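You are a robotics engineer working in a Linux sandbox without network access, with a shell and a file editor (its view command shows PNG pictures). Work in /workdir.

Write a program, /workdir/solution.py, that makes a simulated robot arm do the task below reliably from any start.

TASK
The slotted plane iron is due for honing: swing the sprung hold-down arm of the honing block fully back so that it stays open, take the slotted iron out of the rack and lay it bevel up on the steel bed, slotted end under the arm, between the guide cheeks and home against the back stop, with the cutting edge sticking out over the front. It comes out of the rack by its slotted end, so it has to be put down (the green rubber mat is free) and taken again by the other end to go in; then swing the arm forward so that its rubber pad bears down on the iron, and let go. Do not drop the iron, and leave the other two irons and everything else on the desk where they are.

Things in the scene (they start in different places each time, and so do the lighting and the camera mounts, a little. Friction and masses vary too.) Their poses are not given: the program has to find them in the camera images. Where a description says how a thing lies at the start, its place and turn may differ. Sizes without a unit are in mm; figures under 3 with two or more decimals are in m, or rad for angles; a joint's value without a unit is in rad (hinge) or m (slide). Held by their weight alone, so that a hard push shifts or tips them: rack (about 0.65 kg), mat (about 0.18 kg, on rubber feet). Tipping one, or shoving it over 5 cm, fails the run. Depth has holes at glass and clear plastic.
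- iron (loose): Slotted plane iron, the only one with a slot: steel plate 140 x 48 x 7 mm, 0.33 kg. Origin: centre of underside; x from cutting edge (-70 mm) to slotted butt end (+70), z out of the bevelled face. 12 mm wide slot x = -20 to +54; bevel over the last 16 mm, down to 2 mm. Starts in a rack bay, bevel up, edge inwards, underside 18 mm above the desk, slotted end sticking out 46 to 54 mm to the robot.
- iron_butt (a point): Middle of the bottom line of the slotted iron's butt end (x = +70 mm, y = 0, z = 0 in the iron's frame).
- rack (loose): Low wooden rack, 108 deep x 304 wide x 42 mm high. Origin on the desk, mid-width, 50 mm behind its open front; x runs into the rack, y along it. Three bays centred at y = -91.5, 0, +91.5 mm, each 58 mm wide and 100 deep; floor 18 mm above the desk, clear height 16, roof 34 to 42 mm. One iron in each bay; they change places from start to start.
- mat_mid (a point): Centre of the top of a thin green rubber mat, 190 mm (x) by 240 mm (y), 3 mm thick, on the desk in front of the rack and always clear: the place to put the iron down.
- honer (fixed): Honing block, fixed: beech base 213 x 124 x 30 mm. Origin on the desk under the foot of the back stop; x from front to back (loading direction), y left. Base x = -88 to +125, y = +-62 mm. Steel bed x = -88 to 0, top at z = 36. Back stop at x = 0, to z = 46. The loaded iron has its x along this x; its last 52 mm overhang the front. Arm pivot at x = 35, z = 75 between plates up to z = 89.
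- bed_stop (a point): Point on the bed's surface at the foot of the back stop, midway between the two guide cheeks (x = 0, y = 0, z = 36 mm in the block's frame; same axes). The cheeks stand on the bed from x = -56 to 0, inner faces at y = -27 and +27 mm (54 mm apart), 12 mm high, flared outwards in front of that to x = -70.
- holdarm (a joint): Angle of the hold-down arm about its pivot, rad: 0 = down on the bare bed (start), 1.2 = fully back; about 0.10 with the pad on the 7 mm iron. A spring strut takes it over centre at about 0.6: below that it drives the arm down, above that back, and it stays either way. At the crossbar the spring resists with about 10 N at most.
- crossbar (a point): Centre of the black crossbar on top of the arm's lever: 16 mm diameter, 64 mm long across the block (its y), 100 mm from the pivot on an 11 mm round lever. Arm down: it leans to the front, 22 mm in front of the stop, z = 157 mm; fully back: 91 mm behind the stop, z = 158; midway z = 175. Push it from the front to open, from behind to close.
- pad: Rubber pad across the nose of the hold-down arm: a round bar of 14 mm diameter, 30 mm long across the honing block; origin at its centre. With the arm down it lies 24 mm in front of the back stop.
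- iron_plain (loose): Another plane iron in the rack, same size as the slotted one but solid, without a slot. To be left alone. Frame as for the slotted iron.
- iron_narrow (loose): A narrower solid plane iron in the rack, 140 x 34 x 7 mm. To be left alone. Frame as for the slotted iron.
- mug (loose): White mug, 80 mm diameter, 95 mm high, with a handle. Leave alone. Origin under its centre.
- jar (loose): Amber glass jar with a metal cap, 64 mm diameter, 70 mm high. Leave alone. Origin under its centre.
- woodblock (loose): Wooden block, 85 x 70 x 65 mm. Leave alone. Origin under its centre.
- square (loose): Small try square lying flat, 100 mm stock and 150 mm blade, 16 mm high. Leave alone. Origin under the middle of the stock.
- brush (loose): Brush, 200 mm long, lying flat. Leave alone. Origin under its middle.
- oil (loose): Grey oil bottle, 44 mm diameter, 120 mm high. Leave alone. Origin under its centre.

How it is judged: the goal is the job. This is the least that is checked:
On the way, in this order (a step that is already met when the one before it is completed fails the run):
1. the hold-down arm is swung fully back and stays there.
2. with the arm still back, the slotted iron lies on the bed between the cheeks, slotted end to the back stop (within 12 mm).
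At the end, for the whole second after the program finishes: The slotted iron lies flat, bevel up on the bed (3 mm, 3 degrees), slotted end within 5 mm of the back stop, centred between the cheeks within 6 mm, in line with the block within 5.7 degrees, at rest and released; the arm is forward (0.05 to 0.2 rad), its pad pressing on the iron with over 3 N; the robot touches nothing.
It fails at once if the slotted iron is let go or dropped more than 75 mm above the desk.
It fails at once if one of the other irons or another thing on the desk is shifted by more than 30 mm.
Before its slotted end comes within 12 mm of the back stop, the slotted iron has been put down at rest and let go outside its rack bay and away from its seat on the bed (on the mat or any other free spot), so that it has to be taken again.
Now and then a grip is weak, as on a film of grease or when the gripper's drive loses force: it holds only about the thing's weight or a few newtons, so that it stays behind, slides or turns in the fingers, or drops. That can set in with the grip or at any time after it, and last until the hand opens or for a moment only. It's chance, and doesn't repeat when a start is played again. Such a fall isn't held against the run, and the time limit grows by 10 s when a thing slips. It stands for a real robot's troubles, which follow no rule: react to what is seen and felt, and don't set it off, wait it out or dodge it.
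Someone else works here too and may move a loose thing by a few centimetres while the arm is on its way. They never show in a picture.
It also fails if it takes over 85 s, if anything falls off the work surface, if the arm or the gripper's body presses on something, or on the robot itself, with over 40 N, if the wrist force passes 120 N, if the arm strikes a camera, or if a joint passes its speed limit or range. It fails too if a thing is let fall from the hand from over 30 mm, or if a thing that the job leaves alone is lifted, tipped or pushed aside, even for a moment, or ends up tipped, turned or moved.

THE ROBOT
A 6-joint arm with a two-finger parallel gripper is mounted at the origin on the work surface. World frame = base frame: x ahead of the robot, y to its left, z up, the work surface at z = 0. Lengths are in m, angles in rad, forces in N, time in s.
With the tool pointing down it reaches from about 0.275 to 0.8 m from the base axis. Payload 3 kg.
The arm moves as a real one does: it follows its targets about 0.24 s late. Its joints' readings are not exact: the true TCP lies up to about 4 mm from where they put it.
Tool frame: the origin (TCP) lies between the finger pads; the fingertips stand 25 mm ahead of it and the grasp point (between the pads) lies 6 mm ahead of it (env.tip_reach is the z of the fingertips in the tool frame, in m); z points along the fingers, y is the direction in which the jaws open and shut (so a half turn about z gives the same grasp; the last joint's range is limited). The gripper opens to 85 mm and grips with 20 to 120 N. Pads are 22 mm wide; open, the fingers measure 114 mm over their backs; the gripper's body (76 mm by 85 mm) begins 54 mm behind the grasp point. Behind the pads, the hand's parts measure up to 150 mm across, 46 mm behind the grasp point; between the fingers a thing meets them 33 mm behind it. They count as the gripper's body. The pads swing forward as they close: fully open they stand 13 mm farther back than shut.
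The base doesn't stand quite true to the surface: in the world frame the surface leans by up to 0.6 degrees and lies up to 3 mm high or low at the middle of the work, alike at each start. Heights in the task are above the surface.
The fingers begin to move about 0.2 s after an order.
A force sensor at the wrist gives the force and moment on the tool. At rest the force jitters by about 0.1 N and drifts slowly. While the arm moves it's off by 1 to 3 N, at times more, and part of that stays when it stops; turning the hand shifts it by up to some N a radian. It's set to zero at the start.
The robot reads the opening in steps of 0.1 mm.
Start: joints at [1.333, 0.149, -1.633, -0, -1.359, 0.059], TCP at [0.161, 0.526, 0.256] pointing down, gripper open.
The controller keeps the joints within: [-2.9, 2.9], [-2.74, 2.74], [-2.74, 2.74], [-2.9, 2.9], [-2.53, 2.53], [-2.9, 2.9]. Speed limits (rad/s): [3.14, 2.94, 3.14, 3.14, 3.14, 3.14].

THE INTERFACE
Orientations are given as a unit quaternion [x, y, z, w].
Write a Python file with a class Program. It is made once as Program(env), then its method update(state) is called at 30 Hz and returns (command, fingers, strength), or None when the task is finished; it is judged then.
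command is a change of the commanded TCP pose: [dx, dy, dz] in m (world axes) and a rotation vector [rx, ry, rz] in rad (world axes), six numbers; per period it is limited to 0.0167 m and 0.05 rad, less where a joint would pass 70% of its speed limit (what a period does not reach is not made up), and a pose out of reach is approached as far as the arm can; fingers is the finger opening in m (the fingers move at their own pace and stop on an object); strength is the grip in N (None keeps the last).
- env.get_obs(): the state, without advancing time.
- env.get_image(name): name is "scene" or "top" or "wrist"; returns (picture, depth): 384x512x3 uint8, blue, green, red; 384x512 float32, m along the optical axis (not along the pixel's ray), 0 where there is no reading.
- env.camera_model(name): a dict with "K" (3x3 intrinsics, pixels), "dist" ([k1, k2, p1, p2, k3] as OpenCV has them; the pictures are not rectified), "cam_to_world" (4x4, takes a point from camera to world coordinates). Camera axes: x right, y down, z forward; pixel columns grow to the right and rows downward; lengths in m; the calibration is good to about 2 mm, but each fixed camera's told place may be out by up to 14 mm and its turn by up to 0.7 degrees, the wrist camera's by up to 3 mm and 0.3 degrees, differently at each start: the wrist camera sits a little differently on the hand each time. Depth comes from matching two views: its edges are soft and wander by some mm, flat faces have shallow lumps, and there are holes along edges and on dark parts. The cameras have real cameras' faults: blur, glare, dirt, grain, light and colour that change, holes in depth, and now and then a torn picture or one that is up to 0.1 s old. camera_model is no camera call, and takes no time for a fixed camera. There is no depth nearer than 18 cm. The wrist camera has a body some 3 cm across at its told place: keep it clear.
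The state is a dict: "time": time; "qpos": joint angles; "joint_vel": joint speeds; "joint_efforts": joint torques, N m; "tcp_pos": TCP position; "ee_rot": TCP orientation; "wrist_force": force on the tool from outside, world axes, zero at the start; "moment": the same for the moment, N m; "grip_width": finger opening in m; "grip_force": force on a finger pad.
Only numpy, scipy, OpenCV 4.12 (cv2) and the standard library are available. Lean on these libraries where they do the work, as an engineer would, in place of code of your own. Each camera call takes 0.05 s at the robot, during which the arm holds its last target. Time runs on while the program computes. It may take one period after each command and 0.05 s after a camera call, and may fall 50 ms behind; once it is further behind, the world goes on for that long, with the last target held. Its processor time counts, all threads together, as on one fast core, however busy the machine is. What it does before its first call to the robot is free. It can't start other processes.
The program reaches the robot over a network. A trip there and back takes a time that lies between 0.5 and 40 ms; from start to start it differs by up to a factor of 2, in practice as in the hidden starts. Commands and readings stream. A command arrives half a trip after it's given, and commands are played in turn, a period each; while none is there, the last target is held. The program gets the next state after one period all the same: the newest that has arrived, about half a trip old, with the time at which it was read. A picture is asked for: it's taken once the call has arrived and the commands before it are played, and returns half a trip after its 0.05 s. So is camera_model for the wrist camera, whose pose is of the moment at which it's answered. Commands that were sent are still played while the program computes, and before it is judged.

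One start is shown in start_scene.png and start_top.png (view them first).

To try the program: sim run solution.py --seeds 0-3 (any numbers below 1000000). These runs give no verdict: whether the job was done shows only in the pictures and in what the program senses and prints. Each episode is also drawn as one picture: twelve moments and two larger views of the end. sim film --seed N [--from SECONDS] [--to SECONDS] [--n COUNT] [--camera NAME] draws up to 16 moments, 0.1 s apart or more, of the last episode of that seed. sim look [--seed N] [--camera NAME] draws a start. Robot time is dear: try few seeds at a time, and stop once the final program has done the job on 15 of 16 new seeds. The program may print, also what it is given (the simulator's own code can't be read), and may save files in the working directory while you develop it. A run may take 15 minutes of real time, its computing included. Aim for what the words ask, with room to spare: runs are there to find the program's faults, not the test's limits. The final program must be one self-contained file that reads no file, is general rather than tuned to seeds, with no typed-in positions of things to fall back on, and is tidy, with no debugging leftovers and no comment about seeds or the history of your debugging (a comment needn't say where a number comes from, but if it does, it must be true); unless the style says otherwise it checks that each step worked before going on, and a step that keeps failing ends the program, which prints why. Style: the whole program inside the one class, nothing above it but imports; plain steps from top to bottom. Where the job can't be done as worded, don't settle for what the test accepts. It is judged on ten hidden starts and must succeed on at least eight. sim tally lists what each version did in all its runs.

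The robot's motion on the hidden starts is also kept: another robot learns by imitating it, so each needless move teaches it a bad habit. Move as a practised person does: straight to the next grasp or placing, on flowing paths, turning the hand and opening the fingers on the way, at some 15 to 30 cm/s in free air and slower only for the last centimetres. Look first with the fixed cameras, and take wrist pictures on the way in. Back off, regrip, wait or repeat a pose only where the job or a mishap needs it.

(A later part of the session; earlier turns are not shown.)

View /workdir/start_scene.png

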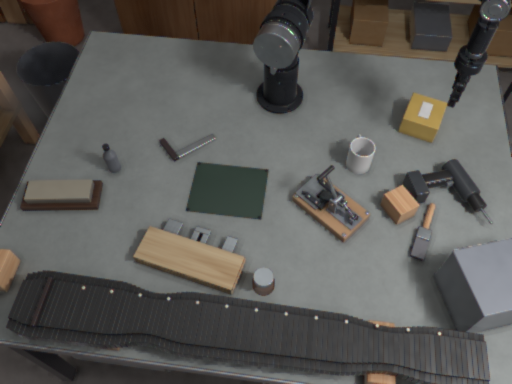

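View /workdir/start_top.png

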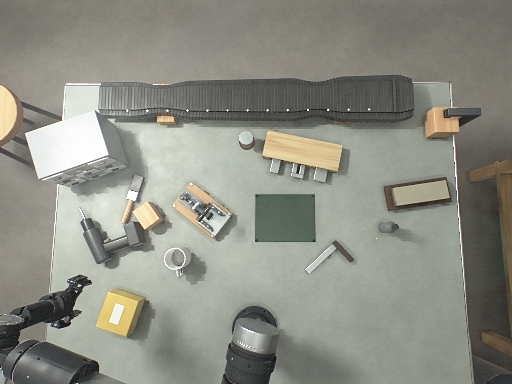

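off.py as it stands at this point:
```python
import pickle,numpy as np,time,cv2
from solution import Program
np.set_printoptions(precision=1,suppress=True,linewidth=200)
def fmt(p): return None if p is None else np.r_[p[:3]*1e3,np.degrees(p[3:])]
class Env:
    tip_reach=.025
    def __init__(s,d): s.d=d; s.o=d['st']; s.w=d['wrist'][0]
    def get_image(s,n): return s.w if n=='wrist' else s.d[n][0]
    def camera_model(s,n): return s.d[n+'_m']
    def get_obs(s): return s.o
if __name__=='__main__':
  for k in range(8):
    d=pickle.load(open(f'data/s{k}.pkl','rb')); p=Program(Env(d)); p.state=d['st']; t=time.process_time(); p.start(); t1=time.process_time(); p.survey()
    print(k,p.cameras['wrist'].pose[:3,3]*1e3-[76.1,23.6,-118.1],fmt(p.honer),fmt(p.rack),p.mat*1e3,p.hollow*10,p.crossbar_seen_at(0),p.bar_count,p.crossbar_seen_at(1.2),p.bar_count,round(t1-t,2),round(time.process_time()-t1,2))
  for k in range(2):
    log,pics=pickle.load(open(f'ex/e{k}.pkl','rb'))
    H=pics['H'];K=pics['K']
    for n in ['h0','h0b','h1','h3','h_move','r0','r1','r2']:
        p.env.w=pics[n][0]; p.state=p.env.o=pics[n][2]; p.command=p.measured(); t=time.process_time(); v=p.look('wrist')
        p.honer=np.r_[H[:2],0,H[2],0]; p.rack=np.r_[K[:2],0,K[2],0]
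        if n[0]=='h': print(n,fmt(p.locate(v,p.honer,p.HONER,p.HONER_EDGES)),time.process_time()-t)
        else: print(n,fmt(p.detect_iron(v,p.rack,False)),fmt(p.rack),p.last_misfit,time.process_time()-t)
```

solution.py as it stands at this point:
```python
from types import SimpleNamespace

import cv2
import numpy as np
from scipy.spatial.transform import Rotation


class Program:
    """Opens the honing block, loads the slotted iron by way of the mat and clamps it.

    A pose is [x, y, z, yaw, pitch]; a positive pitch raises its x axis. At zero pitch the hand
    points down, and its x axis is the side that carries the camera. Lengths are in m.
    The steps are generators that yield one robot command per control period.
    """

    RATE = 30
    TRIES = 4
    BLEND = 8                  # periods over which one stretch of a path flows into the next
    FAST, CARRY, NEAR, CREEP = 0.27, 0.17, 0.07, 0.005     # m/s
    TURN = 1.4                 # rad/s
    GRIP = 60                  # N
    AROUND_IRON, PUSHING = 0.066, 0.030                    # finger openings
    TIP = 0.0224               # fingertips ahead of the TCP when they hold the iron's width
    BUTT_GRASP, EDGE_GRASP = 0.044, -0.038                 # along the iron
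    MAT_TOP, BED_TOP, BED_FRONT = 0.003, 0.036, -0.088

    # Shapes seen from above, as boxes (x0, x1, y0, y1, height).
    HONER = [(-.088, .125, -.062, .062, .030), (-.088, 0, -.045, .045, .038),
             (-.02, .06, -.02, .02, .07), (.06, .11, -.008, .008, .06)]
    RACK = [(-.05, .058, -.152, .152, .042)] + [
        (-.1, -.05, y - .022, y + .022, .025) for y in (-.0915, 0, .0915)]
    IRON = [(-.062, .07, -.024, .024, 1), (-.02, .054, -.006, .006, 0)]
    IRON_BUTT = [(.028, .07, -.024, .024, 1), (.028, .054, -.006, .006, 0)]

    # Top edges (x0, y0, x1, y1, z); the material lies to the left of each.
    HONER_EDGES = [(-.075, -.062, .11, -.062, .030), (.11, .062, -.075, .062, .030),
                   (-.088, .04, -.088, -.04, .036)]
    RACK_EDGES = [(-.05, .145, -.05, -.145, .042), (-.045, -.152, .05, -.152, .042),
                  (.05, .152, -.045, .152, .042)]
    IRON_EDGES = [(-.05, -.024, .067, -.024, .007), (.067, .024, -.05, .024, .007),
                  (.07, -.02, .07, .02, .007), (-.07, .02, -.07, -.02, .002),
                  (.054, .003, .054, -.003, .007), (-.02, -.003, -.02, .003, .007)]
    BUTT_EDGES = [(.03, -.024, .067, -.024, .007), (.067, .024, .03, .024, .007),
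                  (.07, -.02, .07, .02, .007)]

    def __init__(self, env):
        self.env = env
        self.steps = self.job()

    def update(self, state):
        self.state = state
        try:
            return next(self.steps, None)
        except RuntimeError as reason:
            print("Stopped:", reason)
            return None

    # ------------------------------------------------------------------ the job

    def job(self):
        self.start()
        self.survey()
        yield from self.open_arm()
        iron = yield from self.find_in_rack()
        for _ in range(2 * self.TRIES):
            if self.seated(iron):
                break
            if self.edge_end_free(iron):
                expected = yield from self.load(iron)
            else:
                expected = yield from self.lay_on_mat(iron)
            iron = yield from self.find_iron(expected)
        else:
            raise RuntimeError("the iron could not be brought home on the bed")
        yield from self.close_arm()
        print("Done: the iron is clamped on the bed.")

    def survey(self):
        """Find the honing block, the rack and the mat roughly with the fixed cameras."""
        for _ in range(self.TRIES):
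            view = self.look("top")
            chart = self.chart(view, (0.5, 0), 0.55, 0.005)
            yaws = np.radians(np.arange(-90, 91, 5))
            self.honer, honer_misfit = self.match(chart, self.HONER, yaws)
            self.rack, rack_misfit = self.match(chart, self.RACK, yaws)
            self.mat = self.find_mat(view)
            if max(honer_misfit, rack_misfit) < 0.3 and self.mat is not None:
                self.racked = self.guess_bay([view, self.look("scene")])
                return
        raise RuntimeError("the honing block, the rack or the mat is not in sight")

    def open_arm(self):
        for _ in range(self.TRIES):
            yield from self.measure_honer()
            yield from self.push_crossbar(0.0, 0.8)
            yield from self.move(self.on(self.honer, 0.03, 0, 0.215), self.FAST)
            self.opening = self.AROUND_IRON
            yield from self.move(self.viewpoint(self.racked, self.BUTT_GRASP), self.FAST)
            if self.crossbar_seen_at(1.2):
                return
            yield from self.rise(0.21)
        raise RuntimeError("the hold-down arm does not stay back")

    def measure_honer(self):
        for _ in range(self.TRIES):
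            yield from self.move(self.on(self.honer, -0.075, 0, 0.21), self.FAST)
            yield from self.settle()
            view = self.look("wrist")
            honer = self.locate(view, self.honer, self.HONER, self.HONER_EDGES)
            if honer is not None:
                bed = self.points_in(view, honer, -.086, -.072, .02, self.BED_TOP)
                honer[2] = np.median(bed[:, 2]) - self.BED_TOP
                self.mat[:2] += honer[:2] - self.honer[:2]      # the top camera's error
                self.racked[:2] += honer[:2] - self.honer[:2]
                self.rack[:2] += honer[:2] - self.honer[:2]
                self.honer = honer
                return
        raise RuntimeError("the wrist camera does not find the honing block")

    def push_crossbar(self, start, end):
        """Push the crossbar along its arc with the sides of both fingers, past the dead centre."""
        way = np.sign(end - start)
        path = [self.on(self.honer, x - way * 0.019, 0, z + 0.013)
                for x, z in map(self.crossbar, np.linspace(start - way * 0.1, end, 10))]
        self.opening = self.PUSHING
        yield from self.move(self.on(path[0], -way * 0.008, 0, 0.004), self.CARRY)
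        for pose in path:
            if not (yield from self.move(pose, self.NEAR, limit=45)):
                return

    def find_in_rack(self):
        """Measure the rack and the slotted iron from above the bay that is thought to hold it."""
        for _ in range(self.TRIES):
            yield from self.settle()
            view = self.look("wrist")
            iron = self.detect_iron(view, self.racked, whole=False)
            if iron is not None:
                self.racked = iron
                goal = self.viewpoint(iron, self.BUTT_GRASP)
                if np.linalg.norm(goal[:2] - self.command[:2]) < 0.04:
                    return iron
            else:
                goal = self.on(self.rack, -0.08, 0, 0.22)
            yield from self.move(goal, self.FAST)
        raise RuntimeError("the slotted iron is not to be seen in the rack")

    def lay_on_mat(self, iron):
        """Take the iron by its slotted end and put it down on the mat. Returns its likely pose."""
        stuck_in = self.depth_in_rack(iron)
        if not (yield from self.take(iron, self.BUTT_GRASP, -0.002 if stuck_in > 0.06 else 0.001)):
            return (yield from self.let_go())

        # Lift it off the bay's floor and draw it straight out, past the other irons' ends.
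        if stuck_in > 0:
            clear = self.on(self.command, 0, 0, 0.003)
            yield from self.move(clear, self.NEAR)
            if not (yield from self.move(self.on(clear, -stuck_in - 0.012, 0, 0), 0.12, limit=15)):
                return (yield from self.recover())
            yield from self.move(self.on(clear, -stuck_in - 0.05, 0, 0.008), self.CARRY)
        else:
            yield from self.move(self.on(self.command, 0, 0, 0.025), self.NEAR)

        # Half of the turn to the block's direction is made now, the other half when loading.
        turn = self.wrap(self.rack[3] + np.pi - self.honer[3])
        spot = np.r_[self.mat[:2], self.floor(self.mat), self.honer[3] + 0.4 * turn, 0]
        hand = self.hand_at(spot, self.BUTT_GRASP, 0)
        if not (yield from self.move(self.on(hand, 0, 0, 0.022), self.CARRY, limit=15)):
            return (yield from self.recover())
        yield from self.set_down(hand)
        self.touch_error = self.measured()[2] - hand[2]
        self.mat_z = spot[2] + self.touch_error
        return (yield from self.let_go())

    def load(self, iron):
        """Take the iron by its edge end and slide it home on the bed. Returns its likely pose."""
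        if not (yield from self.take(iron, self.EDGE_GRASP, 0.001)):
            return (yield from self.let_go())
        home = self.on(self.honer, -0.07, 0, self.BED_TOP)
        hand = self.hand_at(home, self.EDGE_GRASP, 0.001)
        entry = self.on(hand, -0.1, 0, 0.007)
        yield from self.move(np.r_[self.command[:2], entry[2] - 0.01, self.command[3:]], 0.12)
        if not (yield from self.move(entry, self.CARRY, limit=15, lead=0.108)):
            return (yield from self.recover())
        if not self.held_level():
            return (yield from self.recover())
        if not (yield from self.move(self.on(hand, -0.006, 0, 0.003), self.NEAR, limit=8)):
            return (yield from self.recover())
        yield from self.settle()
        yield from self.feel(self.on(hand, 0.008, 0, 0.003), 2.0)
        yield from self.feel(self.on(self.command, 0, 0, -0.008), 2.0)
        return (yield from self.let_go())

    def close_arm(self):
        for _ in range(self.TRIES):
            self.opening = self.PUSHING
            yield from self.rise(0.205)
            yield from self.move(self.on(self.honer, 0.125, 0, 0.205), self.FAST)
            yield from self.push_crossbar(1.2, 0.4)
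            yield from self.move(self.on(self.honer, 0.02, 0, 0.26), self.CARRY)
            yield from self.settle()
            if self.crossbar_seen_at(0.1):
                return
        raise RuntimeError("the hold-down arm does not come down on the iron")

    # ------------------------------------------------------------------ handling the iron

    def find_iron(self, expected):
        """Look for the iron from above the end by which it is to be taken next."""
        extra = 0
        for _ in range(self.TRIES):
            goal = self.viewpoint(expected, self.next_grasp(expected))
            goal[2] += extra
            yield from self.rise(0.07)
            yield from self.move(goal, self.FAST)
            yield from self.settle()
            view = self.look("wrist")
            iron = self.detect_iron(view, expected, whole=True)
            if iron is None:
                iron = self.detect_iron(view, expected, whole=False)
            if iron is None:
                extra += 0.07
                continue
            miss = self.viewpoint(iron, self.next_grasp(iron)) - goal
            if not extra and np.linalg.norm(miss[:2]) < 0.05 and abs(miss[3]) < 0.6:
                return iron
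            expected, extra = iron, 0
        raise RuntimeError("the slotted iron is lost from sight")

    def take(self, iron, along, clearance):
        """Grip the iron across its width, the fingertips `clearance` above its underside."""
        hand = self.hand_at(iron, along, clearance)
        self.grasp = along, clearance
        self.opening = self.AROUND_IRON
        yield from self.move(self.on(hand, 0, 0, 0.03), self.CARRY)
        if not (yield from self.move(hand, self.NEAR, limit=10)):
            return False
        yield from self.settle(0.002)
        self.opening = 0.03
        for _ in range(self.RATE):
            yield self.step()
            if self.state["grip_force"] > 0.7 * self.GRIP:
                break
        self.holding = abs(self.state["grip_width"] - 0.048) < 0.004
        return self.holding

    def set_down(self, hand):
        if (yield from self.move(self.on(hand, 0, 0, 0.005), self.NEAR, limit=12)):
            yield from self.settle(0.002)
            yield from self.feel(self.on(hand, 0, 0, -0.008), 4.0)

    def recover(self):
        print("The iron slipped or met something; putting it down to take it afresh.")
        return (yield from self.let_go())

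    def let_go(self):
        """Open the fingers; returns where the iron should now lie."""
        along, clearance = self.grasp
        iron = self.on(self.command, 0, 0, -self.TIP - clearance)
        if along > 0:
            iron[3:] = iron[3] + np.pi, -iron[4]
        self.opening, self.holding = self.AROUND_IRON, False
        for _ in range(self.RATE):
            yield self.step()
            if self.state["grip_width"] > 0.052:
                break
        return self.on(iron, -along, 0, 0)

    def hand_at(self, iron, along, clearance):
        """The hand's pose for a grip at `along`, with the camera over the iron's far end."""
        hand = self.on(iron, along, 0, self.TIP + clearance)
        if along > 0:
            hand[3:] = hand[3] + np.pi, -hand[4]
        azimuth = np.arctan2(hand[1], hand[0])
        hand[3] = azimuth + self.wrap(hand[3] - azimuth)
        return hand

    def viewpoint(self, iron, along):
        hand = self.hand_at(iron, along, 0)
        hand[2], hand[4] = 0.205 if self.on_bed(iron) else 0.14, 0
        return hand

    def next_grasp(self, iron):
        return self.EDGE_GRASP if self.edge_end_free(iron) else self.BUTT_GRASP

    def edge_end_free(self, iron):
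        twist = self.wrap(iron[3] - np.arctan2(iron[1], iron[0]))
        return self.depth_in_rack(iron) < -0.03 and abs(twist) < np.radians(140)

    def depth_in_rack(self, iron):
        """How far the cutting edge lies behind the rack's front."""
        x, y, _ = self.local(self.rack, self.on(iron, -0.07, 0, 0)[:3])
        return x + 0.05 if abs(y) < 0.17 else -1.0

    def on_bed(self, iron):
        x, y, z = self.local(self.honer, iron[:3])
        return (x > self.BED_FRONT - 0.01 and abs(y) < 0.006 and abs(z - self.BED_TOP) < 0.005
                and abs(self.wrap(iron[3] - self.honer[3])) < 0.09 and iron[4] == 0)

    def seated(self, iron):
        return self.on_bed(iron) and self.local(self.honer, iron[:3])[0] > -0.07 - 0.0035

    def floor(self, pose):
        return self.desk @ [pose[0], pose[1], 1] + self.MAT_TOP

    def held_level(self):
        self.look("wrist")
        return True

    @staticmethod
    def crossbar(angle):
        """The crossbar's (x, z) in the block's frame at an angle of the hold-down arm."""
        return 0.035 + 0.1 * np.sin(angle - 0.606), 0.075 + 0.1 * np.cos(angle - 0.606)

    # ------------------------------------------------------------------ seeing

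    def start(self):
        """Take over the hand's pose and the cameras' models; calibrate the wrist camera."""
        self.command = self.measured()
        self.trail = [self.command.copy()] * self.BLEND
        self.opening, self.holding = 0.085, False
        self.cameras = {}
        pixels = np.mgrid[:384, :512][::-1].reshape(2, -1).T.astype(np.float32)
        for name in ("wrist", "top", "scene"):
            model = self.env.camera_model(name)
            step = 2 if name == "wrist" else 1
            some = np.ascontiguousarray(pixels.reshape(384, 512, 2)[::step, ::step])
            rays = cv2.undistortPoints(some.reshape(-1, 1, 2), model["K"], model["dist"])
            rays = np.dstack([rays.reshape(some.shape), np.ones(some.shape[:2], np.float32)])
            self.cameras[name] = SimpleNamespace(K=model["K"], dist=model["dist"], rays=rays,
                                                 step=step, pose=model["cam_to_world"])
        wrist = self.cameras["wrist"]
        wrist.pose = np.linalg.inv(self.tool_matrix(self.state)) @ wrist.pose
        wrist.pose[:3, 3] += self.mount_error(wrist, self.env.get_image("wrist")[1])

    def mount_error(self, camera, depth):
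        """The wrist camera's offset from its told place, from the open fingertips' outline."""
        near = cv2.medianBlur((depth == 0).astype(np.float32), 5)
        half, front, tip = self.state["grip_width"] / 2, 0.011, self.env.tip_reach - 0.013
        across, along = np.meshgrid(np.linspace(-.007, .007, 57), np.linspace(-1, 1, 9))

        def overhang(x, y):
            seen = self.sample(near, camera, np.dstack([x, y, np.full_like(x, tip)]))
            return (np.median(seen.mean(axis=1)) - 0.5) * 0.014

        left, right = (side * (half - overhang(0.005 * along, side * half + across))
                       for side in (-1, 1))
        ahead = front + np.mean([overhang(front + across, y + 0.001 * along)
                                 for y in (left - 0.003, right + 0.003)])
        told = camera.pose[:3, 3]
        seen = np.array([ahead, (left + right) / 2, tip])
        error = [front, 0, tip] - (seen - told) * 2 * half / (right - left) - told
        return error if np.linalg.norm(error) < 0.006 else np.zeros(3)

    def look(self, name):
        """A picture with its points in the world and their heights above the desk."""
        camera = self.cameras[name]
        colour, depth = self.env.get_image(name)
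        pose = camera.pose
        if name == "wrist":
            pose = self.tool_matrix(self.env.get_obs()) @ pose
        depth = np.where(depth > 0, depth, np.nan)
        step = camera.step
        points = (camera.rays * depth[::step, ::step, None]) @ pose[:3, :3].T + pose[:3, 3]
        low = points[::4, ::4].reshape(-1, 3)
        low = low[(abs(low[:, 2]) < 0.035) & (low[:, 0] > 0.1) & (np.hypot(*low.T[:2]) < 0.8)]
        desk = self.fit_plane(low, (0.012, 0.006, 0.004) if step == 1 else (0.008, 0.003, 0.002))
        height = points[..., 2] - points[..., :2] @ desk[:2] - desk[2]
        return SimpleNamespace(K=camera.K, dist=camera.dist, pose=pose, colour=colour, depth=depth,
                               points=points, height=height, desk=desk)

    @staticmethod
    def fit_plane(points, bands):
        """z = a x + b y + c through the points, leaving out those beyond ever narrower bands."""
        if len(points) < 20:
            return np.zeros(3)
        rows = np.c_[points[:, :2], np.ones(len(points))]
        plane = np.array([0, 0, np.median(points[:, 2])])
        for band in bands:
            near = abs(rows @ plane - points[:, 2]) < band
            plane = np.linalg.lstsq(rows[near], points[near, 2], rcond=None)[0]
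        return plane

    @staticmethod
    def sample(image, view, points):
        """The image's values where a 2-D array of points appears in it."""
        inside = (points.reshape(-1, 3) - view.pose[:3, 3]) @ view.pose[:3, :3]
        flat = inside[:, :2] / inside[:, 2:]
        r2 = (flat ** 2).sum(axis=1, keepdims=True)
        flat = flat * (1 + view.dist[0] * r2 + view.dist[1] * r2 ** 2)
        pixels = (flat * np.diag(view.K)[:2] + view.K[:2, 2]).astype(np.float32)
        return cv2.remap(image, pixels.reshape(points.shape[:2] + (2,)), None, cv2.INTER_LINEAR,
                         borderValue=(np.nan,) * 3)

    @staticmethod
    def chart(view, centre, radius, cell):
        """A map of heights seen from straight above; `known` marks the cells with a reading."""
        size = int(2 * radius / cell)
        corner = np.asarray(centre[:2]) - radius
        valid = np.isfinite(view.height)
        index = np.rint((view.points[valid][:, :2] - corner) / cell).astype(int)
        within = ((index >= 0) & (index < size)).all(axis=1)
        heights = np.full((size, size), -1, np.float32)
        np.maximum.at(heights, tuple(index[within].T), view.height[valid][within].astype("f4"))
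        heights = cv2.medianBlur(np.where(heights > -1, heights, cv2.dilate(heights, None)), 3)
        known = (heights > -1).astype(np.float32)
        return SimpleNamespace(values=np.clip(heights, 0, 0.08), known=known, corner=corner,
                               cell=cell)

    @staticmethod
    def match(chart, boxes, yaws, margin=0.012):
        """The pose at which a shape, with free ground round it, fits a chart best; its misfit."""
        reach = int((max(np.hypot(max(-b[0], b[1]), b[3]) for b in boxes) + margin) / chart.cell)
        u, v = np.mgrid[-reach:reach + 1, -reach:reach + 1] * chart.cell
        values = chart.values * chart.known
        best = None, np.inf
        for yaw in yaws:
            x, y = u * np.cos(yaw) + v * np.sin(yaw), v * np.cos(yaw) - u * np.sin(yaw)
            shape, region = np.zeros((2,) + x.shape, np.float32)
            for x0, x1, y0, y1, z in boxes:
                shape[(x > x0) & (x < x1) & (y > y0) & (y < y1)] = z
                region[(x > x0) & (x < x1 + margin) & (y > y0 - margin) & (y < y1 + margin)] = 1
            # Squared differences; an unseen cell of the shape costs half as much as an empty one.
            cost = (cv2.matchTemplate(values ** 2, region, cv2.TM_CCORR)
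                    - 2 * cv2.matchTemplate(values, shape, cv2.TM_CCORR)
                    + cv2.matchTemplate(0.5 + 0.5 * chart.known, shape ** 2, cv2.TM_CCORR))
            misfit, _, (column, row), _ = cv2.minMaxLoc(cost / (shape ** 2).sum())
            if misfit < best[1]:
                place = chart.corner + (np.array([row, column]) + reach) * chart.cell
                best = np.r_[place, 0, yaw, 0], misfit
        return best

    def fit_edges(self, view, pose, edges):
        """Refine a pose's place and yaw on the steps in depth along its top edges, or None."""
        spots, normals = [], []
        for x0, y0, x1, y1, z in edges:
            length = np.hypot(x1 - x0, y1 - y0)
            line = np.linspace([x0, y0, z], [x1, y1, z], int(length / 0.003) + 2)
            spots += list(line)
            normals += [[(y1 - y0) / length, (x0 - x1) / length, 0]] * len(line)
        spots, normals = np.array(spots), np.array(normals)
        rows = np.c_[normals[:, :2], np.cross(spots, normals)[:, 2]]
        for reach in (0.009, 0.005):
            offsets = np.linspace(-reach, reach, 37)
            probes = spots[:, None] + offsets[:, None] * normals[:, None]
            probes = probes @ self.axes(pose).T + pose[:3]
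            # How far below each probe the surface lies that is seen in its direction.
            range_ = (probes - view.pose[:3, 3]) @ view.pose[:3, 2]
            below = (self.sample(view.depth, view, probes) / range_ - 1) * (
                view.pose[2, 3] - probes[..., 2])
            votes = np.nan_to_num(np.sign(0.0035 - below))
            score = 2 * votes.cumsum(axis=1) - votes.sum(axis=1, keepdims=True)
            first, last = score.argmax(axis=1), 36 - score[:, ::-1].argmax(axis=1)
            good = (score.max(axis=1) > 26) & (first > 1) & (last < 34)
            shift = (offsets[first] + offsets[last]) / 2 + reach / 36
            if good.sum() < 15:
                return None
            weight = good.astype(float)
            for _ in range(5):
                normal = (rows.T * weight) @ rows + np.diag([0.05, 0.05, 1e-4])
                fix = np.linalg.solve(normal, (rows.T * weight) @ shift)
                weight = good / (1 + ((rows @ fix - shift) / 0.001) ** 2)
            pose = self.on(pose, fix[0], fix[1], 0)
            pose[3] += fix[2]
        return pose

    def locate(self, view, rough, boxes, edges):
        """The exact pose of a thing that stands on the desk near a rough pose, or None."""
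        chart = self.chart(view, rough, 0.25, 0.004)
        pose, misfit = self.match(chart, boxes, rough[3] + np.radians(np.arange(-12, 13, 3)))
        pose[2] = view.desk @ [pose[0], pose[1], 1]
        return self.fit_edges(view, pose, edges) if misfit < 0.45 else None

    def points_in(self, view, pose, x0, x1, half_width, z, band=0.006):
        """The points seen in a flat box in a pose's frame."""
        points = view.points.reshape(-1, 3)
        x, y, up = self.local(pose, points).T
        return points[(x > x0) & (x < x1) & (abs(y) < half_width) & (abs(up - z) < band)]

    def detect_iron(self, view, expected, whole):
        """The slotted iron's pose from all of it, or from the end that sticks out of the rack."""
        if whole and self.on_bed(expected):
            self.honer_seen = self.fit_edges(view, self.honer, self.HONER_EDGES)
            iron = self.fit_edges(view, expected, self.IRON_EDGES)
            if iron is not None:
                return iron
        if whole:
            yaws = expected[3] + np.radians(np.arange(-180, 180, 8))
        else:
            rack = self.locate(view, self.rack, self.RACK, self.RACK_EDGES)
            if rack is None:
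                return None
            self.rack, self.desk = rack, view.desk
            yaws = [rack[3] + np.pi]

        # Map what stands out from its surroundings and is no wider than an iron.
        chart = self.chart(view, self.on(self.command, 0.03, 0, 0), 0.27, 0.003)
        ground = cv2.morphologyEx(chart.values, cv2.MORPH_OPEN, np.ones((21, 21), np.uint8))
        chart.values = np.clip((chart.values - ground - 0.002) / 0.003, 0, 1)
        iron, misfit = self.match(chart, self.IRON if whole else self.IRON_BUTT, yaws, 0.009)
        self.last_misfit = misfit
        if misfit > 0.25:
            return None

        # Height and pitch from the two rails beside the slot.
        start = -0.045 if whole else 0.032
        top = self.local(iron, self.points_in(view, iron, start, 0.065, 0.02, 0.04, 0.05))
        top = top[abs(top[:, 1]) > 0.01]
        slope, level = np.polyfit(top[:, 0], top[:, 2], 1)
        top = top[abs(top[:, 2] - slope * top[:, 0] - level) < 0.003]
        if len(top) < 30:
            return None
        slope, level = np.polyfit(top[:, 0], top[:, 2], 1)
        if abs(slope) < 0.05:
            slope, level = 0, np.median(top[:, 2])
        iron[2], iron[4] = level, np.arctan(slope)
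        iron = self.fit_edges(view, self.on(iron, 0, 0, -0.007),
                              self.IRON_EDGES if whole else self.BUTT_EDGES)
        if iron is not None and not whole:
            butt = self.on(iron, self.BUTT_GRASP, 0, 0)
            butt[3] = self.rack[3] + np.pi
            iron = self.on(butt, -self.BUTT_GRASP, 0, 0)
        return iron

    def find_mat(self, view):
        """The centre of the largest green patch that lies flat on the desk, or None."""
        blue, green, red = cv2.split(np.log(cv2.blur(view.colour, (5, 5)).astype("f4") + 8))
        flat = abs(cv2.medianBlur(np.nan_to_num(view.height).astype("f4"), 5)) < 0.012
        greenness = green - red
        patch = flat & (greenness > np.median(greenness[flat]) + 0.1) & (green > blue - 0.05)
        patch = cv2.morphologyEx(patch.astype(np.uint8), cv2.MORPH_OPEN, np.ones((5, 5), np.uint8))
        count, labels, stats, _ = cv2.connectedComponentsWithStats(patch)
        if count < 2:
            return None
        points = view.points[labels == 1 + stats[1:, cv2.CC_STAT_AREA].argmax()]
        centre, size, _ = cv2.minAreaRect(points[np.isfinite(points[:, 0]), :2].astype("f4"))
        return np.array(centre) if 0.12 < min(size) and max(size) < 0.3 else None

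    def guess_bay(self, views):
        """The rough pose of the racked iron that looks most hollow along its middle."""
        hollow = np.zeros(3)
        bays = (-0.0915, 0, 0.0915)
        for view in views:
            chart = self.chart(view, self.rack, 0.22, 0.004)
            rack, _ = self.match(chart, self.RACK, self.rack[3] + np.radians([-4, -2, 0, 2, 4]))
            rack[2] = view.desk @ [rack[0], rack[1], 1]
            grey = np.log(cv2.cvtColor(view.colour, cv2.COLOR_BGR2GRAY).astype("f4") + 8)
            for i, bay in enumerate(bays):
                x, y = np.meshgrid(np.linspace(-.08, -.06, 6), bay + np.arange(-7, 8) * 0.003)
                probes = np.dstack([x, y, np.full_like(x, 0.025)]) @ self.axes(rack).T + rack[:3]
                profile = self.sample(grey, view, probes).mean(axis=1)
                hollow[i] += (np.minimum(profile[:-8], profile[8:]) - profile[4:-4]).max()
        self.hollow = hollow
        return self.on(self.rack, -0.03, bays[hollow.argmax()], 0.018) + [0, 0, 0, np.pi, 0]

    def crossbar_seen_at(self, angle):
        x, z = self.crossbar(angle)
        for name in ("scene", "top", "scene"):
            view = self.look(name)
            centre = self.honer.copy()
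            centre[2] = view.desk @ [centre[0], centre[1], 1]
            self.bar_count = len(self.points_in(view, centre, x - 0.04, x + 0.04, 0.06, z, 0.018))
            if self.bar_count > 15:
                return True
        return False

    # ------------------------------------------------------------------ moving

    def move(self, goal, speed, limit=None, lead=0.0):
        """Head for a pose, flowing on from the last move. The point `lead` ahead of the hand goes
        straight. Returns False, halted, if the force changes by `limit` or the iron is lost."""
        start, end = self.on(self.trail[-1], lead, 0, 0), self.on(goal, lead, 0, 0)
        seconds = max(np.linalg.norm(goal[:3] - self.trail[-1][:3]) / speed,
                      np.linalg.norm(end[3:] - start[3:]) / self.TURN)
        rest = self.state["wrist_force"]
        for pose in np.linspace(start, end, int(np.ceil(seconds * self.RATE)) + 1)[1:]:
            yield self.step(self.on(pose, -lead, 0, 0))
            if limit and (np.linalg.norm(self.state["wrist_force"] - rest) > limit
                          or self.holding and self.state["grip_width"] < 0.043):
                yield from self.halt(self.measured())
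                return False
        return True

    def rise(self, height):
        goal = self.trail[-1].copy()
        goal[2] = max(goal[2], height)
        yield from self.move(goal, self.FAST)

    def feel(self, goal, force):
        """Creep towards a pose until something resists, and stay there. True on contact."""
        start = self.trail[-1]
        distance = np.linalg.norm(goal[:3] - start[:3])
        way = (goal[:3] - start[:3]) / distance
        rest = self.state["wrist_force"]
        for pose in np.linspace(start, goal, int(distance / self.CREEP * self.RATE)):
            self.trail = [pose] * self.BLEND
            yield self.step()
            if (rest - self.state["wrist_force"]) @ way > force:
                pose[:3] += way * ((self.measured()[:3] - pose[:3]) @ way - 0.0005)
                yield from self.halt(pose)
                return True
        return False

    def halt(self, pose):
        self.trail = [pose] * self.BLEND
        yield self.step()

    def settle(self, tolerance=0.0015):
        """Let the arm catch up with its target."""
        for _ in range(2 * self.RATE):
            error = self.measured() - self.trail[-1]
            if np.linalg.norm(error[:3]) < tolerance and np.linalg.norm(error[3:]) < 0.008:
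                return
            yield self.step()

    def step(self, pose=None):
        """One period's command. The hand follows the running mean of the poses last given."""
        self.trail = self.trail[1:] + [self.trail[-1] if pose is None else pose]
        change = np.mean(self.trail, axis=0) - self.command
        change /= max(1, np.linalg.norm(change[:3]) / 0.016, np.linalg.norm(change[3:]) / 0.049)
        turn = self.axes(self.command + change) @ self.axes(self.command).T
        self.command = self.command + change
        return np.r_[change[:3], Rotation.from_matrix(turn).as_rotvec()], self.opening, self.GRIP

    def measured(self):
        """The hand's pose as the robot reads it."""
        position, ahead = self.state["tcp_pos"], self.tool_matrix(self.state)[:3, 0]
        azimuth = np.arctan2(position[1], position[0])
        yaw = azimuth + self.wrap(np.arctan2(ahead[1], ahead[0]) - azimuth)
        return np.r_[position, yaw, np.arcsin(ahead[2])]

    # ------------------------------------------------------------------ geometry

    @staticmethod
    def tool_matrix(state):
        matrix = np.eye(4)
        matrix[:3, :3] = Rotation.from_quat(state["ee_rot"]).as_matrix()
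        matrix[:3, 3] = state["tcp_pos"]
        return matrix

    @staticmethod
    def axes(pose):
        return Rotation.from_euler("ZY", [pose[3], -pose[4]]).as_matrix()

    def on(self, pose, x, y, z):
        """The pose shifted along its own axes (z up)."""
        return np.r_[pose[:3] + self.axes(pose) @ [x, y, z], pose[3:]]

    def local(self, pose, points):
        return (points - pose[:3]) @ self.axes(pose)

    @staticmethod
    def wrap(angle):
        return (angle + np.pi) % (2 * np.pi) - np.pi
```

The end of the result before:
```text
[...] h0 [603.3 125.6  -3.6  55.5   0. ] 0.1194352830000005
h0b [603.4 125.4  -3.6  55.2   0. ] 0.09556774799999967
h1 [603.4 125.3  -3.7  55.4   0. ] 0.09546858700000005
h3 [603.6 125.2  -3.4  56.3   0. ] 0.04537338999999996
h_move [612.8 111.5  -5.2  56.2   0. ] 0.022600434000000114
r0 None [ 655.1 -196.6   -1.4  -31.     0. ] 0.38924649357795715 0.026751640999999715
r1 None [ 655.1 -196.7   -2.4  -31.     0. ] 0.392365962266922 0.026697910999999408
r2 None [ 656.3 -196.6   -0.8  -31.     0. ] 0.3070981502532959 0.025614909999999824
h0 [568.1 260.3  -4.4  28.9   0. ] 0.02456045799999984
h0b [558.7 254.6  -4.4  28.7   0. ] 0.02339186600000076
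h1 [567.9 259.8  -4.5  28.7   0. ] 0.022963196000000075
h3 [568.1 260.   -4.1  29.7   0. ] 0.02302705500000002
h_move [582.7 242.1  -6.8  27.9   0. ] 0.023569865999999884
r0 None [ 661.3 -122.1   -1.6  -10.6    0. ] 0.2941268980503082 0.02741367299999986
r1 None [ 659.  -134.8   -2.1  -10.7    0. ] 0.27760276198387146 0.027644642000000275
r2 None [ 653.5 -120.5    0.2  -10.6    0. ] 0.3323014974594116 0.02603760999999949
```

```bash
cd /workdir; python3 - <<'E'
s=open('solution.py').read()
a=s.index("    # Shapes seen from above"); b=s.index("    # Top edges")
s=s[:a]+'''    # Shapes seen from above, as boxes (x0, x1, y0, y1, height), each drawn over the last.
    HONER = [(-.103, .14, -.077, .077, 0), (-.088, .125, -.062, .062, .030),
             (-.088, 0, -.045, .045, .038), (-.03, .06, -.015, .015, .07),
             (.06, .11, -.008, .008, .06)]
    RACK = [(-.11, .073, -.167, .167, 0), (-.05, .058, -.152, .152, .042)] + [
        (-.1, -.05, y - .022, y + .022, .025) for y in (-.0915, 0, .0915)]
    IRON = [(-.079, .079, -.033, .033, 0), (-.064, .07, -.024, .024, 1),
            (-.02, .054, -.006, .006, 0)]
    IRON_BUTT = [(.028, .079, -.033, .033, 0), (.028, .07, -.024, .024, 1),
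                 (.028, .054, -.006, .006, 0)]

'''+s[b:]
s=s.replace("def match(chart, boxes, yaws, margin=0.012)","def match(chart, boxes, yaws)").replace("yaws, 0.009)","yaws)")
s=s.replace('"""The pose at which a shape, with free ground round it, fits a chart best; its misfit."""','"""The pose at which a shape fits a chart best, and its misfit (0 = none, 1 = absent)."""')
s=s.replace("reach = int((max(np.hypot(max(-b[0], b[1]), b[3]) for b in boxes) + margin) / chart.cell)","reach = int(np.hypot(max(-boxes[0][0], boxes[0][1]), boxes[0][3]) / chart.cell)")
s=s.replace('''                shape[(x > x0) & (x < x1) & (y > y0) & (y < y1)] = z
                region[(x > x0) & (x < x1 + margin) & (y > y0 - margin) & (y < y1 + margin)] = 1
''','''                box = (x > x0) & (x < x1) & (y > y0) & (y < y1)
                shape[box], region[box] = z, 1
''')
s=s.replace('''            self.honer, honer_misfit = self.match(chart, self.HONER, yaws)
            self.rack, rack_misfit = self.match(chart, self.RACK, yaws)
''','''            self.rack, rack_misfit = self.match(chart, self.RACK, yaws)
            self.honer, honer_misfit = self.match(chart, self.HONER, yaws)
            self.mis=honer_misfit,rack_misfit
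''')
s=s.replace("        pose[2] = view.desk @ [pose[0], pose[1], 1]\n        return","        pose[2] = view.desk @ [pose[0], pose[1], 1]\n        self.dbg=chart,pose,misfit\n        return")
open('solution.py','w').write(s)
s=open('off.py').read()
s=s.replace("p.hollow*10,","p.hollow*10,np.array(p.mis)*100,")
s+='''        print('     ',fmt(p.dbg[1]),p.dbg[2]); ims.append(cv2.resize(np.dstack([p.dbg[0].values/.08*255]*2+[(1-p.dbg[0].known)*100]),None,fx=2,fy=2,interpolation=0))
  cv2.imwrite('/tmp/a.png',np.vstack([np.hstack(ims[:8]),np.hstack(ims[8:])]))
'''
s=s.replace("if __name__","ims=[]\nif __name__")
open('off.py','w').write(s)
E
OMP_NUM_THREADS=1 python3 off.py
```

View /tmp/a.png

```text
0 [ 2.2 -0.9  1.8] [585. 265.   0.  30.   0.] [ 675. -125.    0.  -10.    0.] [ 433.5 -118.7] [24.7  0.2  0.5] [19.1  9.1] True 89 False 0 0.04 0.16
1 [0.9 0.  0.7] [585. 200.   0.  45.   0.] [ 635. -245.    0.   -5.    0.] [ 427.7 -131.2] [ 0.1 -0.  17.1] [14.   9.5] True 83 False 0 0.03 0.15
2 [ 0.   0.1 -2.5] [460. 175.   0.  40.   0.] [ 685. -195.    0.  -10.    0.] [ 417.3 -119.2] [ 0.4 14.6  0.1] [14.8 10.1] True 94 False 0 0.03 0.15
3 [ 3.7 -0.2 -0.7] [510. 260.   0.  30.   0.] [ 630. -140.    0.   -5.    0.] [ 438.1 -118.5] [ 0.4 21.5  0.6] [15.7  9.4] True 90 False 0 0.03 0.15
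4 [2.  2.2 0.4] [600. 145.   0.  55.   0.] [ 650. -180.    0.  -30.    0.] [ 413.2 -103.1] [ 0.1  0.  13. ] [14.9  9.1] True 87 False 0 0.03 0.16
5 [-1.3 -0.5 -1.6] [595. 140.   0.  55.   0.] [ 645. -150.    0.  -10.    0.] [ 423.5 -120.6] [ 0.1 -0.6 25.6] [16.   9.9] True 79 False 0 0.03 0.15
6 [ 1.3 -0.8  1.5] [620. 110.   0.  45.   0.] [ 655. -175.    0.  -15.    0.] [ 424.9 -125.8] [24.8  0.3 -0.4] [15.5  9.4] True 109 False 0 0.03 0.15
7 [1.4 0.9 0.2] [520. 225.   0.  55.   0.] [ 640. -210.    0.  -25.    0.] [ 426.5 -123.6] [22.4 -0.   0.4] [15.2 10.5] True 94 False 0 0.03 0.15
h0 [603.3 125.6  -3.6  55.5   0. ] 0.02376528599999994
      [598.  119.   -3.6  55.    0. ] 0.2556467652320862
h0b [603.4 125.4  -3.6  55.2   0. ] 0.023050035000000024
      [598.  119.   -3.6  55.    0. ] 0.24418999254703522
h1 [597.  115.6  -3.6  55.3   0. ] 0.023409036000000105
      [598.  115.   -3.6  58.    0. ] 0.27571359276771545
h3 [603.6 125.3  -3.3  56.4   0. ] 0.022727914999999932
      [598.  119.   -3.3  55.    0. ] 0.25075003504753113
h_move [612.8 111.5  -5.2  56.2   0. ] 0.022758804999999827
      [610.  103.   -5.2  55.    0. ] 0.2538563013076782
r0 None [ 655.1 -196.6   -1.4  -31.     0. ] 0.38924673199653625 0.026643881000000036
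      [ 651.  -194.    -1.4  -30.     0. ] 0.0750110074877739
r1 None [ 655.1 -196.7   -2.4  -31.     0. ] 0.39236608147621155 0.027370311999999952
      [ 643.  -198.    -2.4  -33.     0. ] 0.12550516426563263
r2 None [ 656.3 -196.6   -0.8  -31.     0. ] 0.30709800124168396 0.02677521099999991
      [ 647.  -198.    -0.8  -36.     0. ] 0.37298768758773804
h0 [558.6 254.7  -4.4  28.6   0. ] 0.024422496999999987
      [559.  254.   -4.4  30.    0. ] 0.25781315565109253
h0b [558.7 254.6  -4.4  28.7   0. ] 0.02460808800000014
      [559.  254.   -4.4  30.    0. ] 0.25158846378326416
h1 [558.6 254.6  -4.4  28.6   0. ] 0.024005147000000004
      [559.  254.   -4.4  30.    0. ] 0.25785520672798157
h3 [568.3 260.1  -4.   29.6   0. ] 0.023331355999999914
      [567. 262.  -4.  27.   0.] 0.2751164734363556
h_move [582.7 242.1  -6.8  27.9   0. ] 0.023583466999999914
      [579.  234.   -6.8  27.    0. ] 0.2761390209197998
r0 None [ 661.3 -122.1   -1.6  -10.6    0. ] 0.294126957654953 0.028173343000000184
      [ 664.  -119.    -1.6  -10.     0. ] 0.12042836099863052
r1 None [ 659.8 -131.    -2.1  -10.7    0. ] 0.2843623757362366 0.028114872999999818
      [ 660.  -131.    -2.1  -10.     0. ] 0.09754960238933563
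r2 None [ 649.7 -119.8    0.3  -10.7    0. ] 0.33230164647102356 0.02752624199999998
      [ 648.  -127.     0.3  -13.     0. ] 0.30576443672180176
[ WARN:0@2.091] global loadsave.cpp:1063 imwrite_ Unsupported depth image for selected encoder is fallbacked to CV_8U.
```

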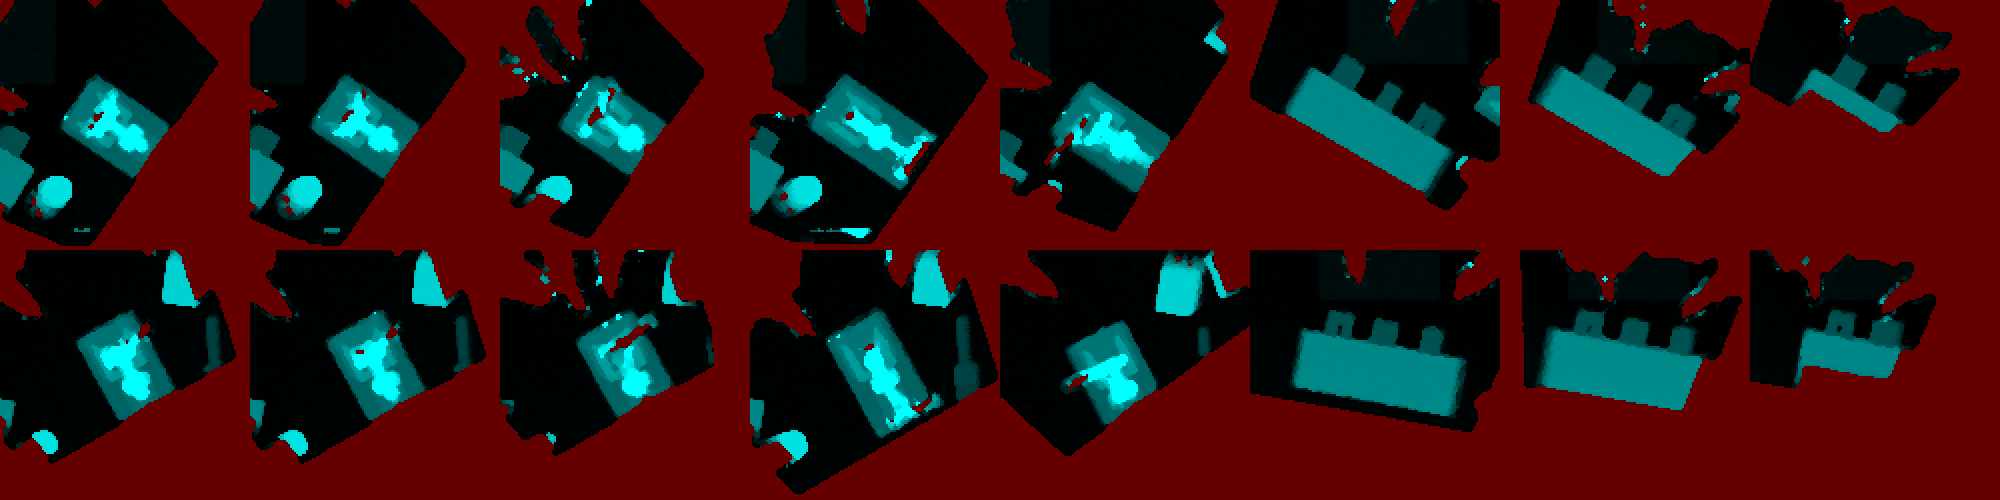

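```bash
cd /workdir; python3 - <<'E'
s=open('solution.py').read()
s=s.replace("cv2.medianBlur(np.where(heights > -1, heights, cv2.dilate(heights, None)), 3)","cv2.medianBlur(heights, 3)")
s=s.replace("(-.03, .06, -.015, .015, .07),\n             (.06, .11, -.008, .008, .06)]","(-.03, .06, -.015, .015, .07),\n             (.06, .11, -.008, .008, .06), (-.03, -.014, -.032, .032, .08)]")
s=s.replace("0.5 + 0.5 * chart.known","0.2 + 0.8 * chart.known").replace("costs half as much as an empty one","costs a fifth of an empty one")
s=s.replace("for reach in (0.009, 0.005):","for reach in (0.014, 0.007, 0.005):")
s=s.replace("""            if good.sum() < 15:
""","""            if min(abs(normals[good, :2]).sum(axis=0)) < 4:
""")
s=s.replace("(score.max(axis=1) > 26)","(score.max(axis=1) > 22)")
a=s.index("        chart = self.chart(view, self.on(self.command, 0.03"); b=s.index("        iron, misfit = self.match(chart, self.IRON if")
s=s[:a]+'''        chart = self.chart(view, self.on(self.command, 0.03, 0, 0), 0.25, 0.002)
        ground = cv2.morphologyEx(chart.values, cv2.MORPH_OPEN, np.ones((31, 31), np.uint8))
        crest = cv2.dilate(chart.values, np.ones((5, 5), np.uint8))
        raised = (chart.values > ground + 0.0035) & (chart.values > crest - 0.004)
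        chart.values, chart.known = raised.astype(np.float32), np.ones_like(chart.known)
        self.dbg2=chart
'''+s[b:]
s=s.replace("        self.env = env\n","        cv2.setNumThreads(1)\n        self.env = env\n")
open('solution.py','w').write(s)
s=open('off.py').read()
s=s.replace("ims.append(cv2.resize(np.dstack([p.dbg[0].values/.08*255]*2+[(1-p.dbg[0].known)*100]),None,fx=2,fy=2,interpolation=0))","n[0]=='r' and ims.append(cv2.resize(p.dbg2.values*255,None,fx=2,fy=2,interpolation=0))").replace("ims[:8]","ims[:3]").replace("ims[8:]","ims[3:]")
open('off.py','w').write(s)
E
OMP_NUM_THREADS=1 python3 off.py
```

View /tmp/a.png

```text
0 [ 2.2 -0.9  1.8] [585. 260.   0.  30.   0.] [ 670. -125.    0.  -10.    0.] [ 433.5 -118.7] [24.3  0.3  0.4] [10.2  5.4] True 89 False 0 0.04 0.17
1 [0.9 0.  0.7] [585. 200.   0.  45.   0.] [ 635. -245.    0.   -5.    0.] [ 427.7 -131.2] [ 0.1  0.  16. ] [8.3 5.9] True 83 False 0 0.04 0.16
2 [ 0.   0.1 -2.5] [460. 175.   0.  40.   0.] [ 680. -190.    0.  -10.    0.] [ 417.3 -119.2] [ 0.2 13.8  0.2] [9.8 6.5] True 94 False 0 0.04 0.17
3 [ 3.7 -0.2 -0.7] [510. 260.   0.  30.   0.] [ 625. -140.    0.   -5.    0.] [ 438.1 -118.5] [ 0.4 21.7  0.6] [9.6 5.5] True 90 False 0 0.04 0.17
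4 [2.  2.2 0.4] [600. 145.   0.  55.   0.] [ 645. -180.    0.  -30.    0.] [ 413.2 -103.1] [ 0.2  0.1 13. ] [9.3 5.5] True 87 False 0 0.04 0.16
5 [-1.3 -0.5 -1.6] [595. 140.   0.  55.   0.] [ 645. -145.    0.  -10.    0.] [ 423.5 -120.6] [ 0.2 -0.4 26. ] [9.3 6.1] True 79 False 0 0.04 0.16
6 [ 1.3 -0.8  1.5] [620. 110.   0.  45.   0.] [ 655. -170.    0.  -15.    0.] [ 424.9 -125.8] [21.3  0.2 -0.3] [9.1 6.8] True 109 False 0 0.04 0.17
7 [1.4 0.9 0.2] [515. 225.   0.  55.   0.] [ 640. -210.    0.  -25.    0.] [ 426.5 -123.6] [23.4  0.2  0.4] [9.4 6.1] True 94 False 0 0.04 0.16
h0 [603.2 125.6  -3.7  55.7   0. ] 0.02584535000000021
      [602.  123.   -3.7  55.    0. ] 0.12525011599063873
h0b [603.3 125.5  -3.7  55.2   0. ] 0.025603280000000117
      [602.  123.   -3.7  55.    0. ] 0.1239149272441864
h1 None 0.023295015999999835
      [634.  167.   -4.3  55.    0. ] 0.15205207467079163
h3 [603.6 125.2  -3.4  56.3   0. ] 0.02560821999999985
      [602.  123.   -3.4  55.    0. ] 0.11608253419399261
h_move [613.3 111.1  -5.3  56.2   0. ] 0.025994700000000037
      [614.  111.   -5.3  55.    0. ] 0.11846718192100525
r0 [ 675.  -105.1   16.4  149.     0. ] [ 654.9 -197.    -1.4  -31.     0. ] 0.07494144886732101 0.032497939999999836
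      [ 651.  -194.    -1.4  -30.     0. ] 0.04356106370687485
r1 None [ 655.  -196.7   -2.5  -31.     0. ] 0.08899275958538055 0.03140943800000029
      [ 647.  -198.    -2.5  -33.     0. ] 0.08085107803344727
r2 [ 580.2 -259.    17.9  149.     0. ] [ 656.3 -196.5   -0.8  -31.     0. ] 0.2318500429391861 0.032149339000000055
      [ 651.  -198.    -0.8  -33.     0. ] 0.16728053987026215
h0 [568.2 260.2  -4.5  28.8   0. ] 0.026684012000000035
      [567.  258.   -4.5  30.    0. ] 0.12380683422088623
h0b [568.1 260.1  -4.5  29.3   0. ] 0.025502368999999803
      [567.  258.   -4.5  30.    0. ] 0.12292255461215973
h1 [567.8 259.9  -4.6  28.7   0. ] 0.0248077379999998
      [567.  258.   -4.6  30.    0. ] 0.14950601756572723
h3 [568.3 260.1  -4.   29.6   0. ] 0.025775030000000143
      [567. 258.  -4.  30.   0.] 0.12985733151435852
h_move [582.5 242.1  -6.8  27.6   0. ] 0.02569291000000007
      [579.  242.   -6.8  27.    0. ] 0.1304921656847
r0 [ 617.7 -205.7   17.2  169.4    0. ] [ 661.2 -122.7   -1.5  -10.6    0. ] 0.0839160829782486 0.03203932999999992
      [ 660.  -123.    -1.5  -10.     0. ] 0.047672707587480545
r1 [ 617.4 -206.2   17.2  169.3    0. ] [ 661.5 -121.7   -2.   -10.7    0. ] 0.09367681294679642 0.03260739999999984
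      [ 656. -127.   -2.  -10.    0.] 0.044285088777542114
r2 [ 618.3 -206.6   18.   169.3    0. ] [ 662.7 -122.3    0.2  -10.7    0. ] 0.09859155118465424 0.03170649899999978
      [ 656.  -123.     0.2  -10.     0. ] 0.14441558718681335
[ WARN:0@2.316] global loadsave.cpp:1063 imwrite_ Unsupported depth image for selected encoder is fallbacked to CV_8U.
```

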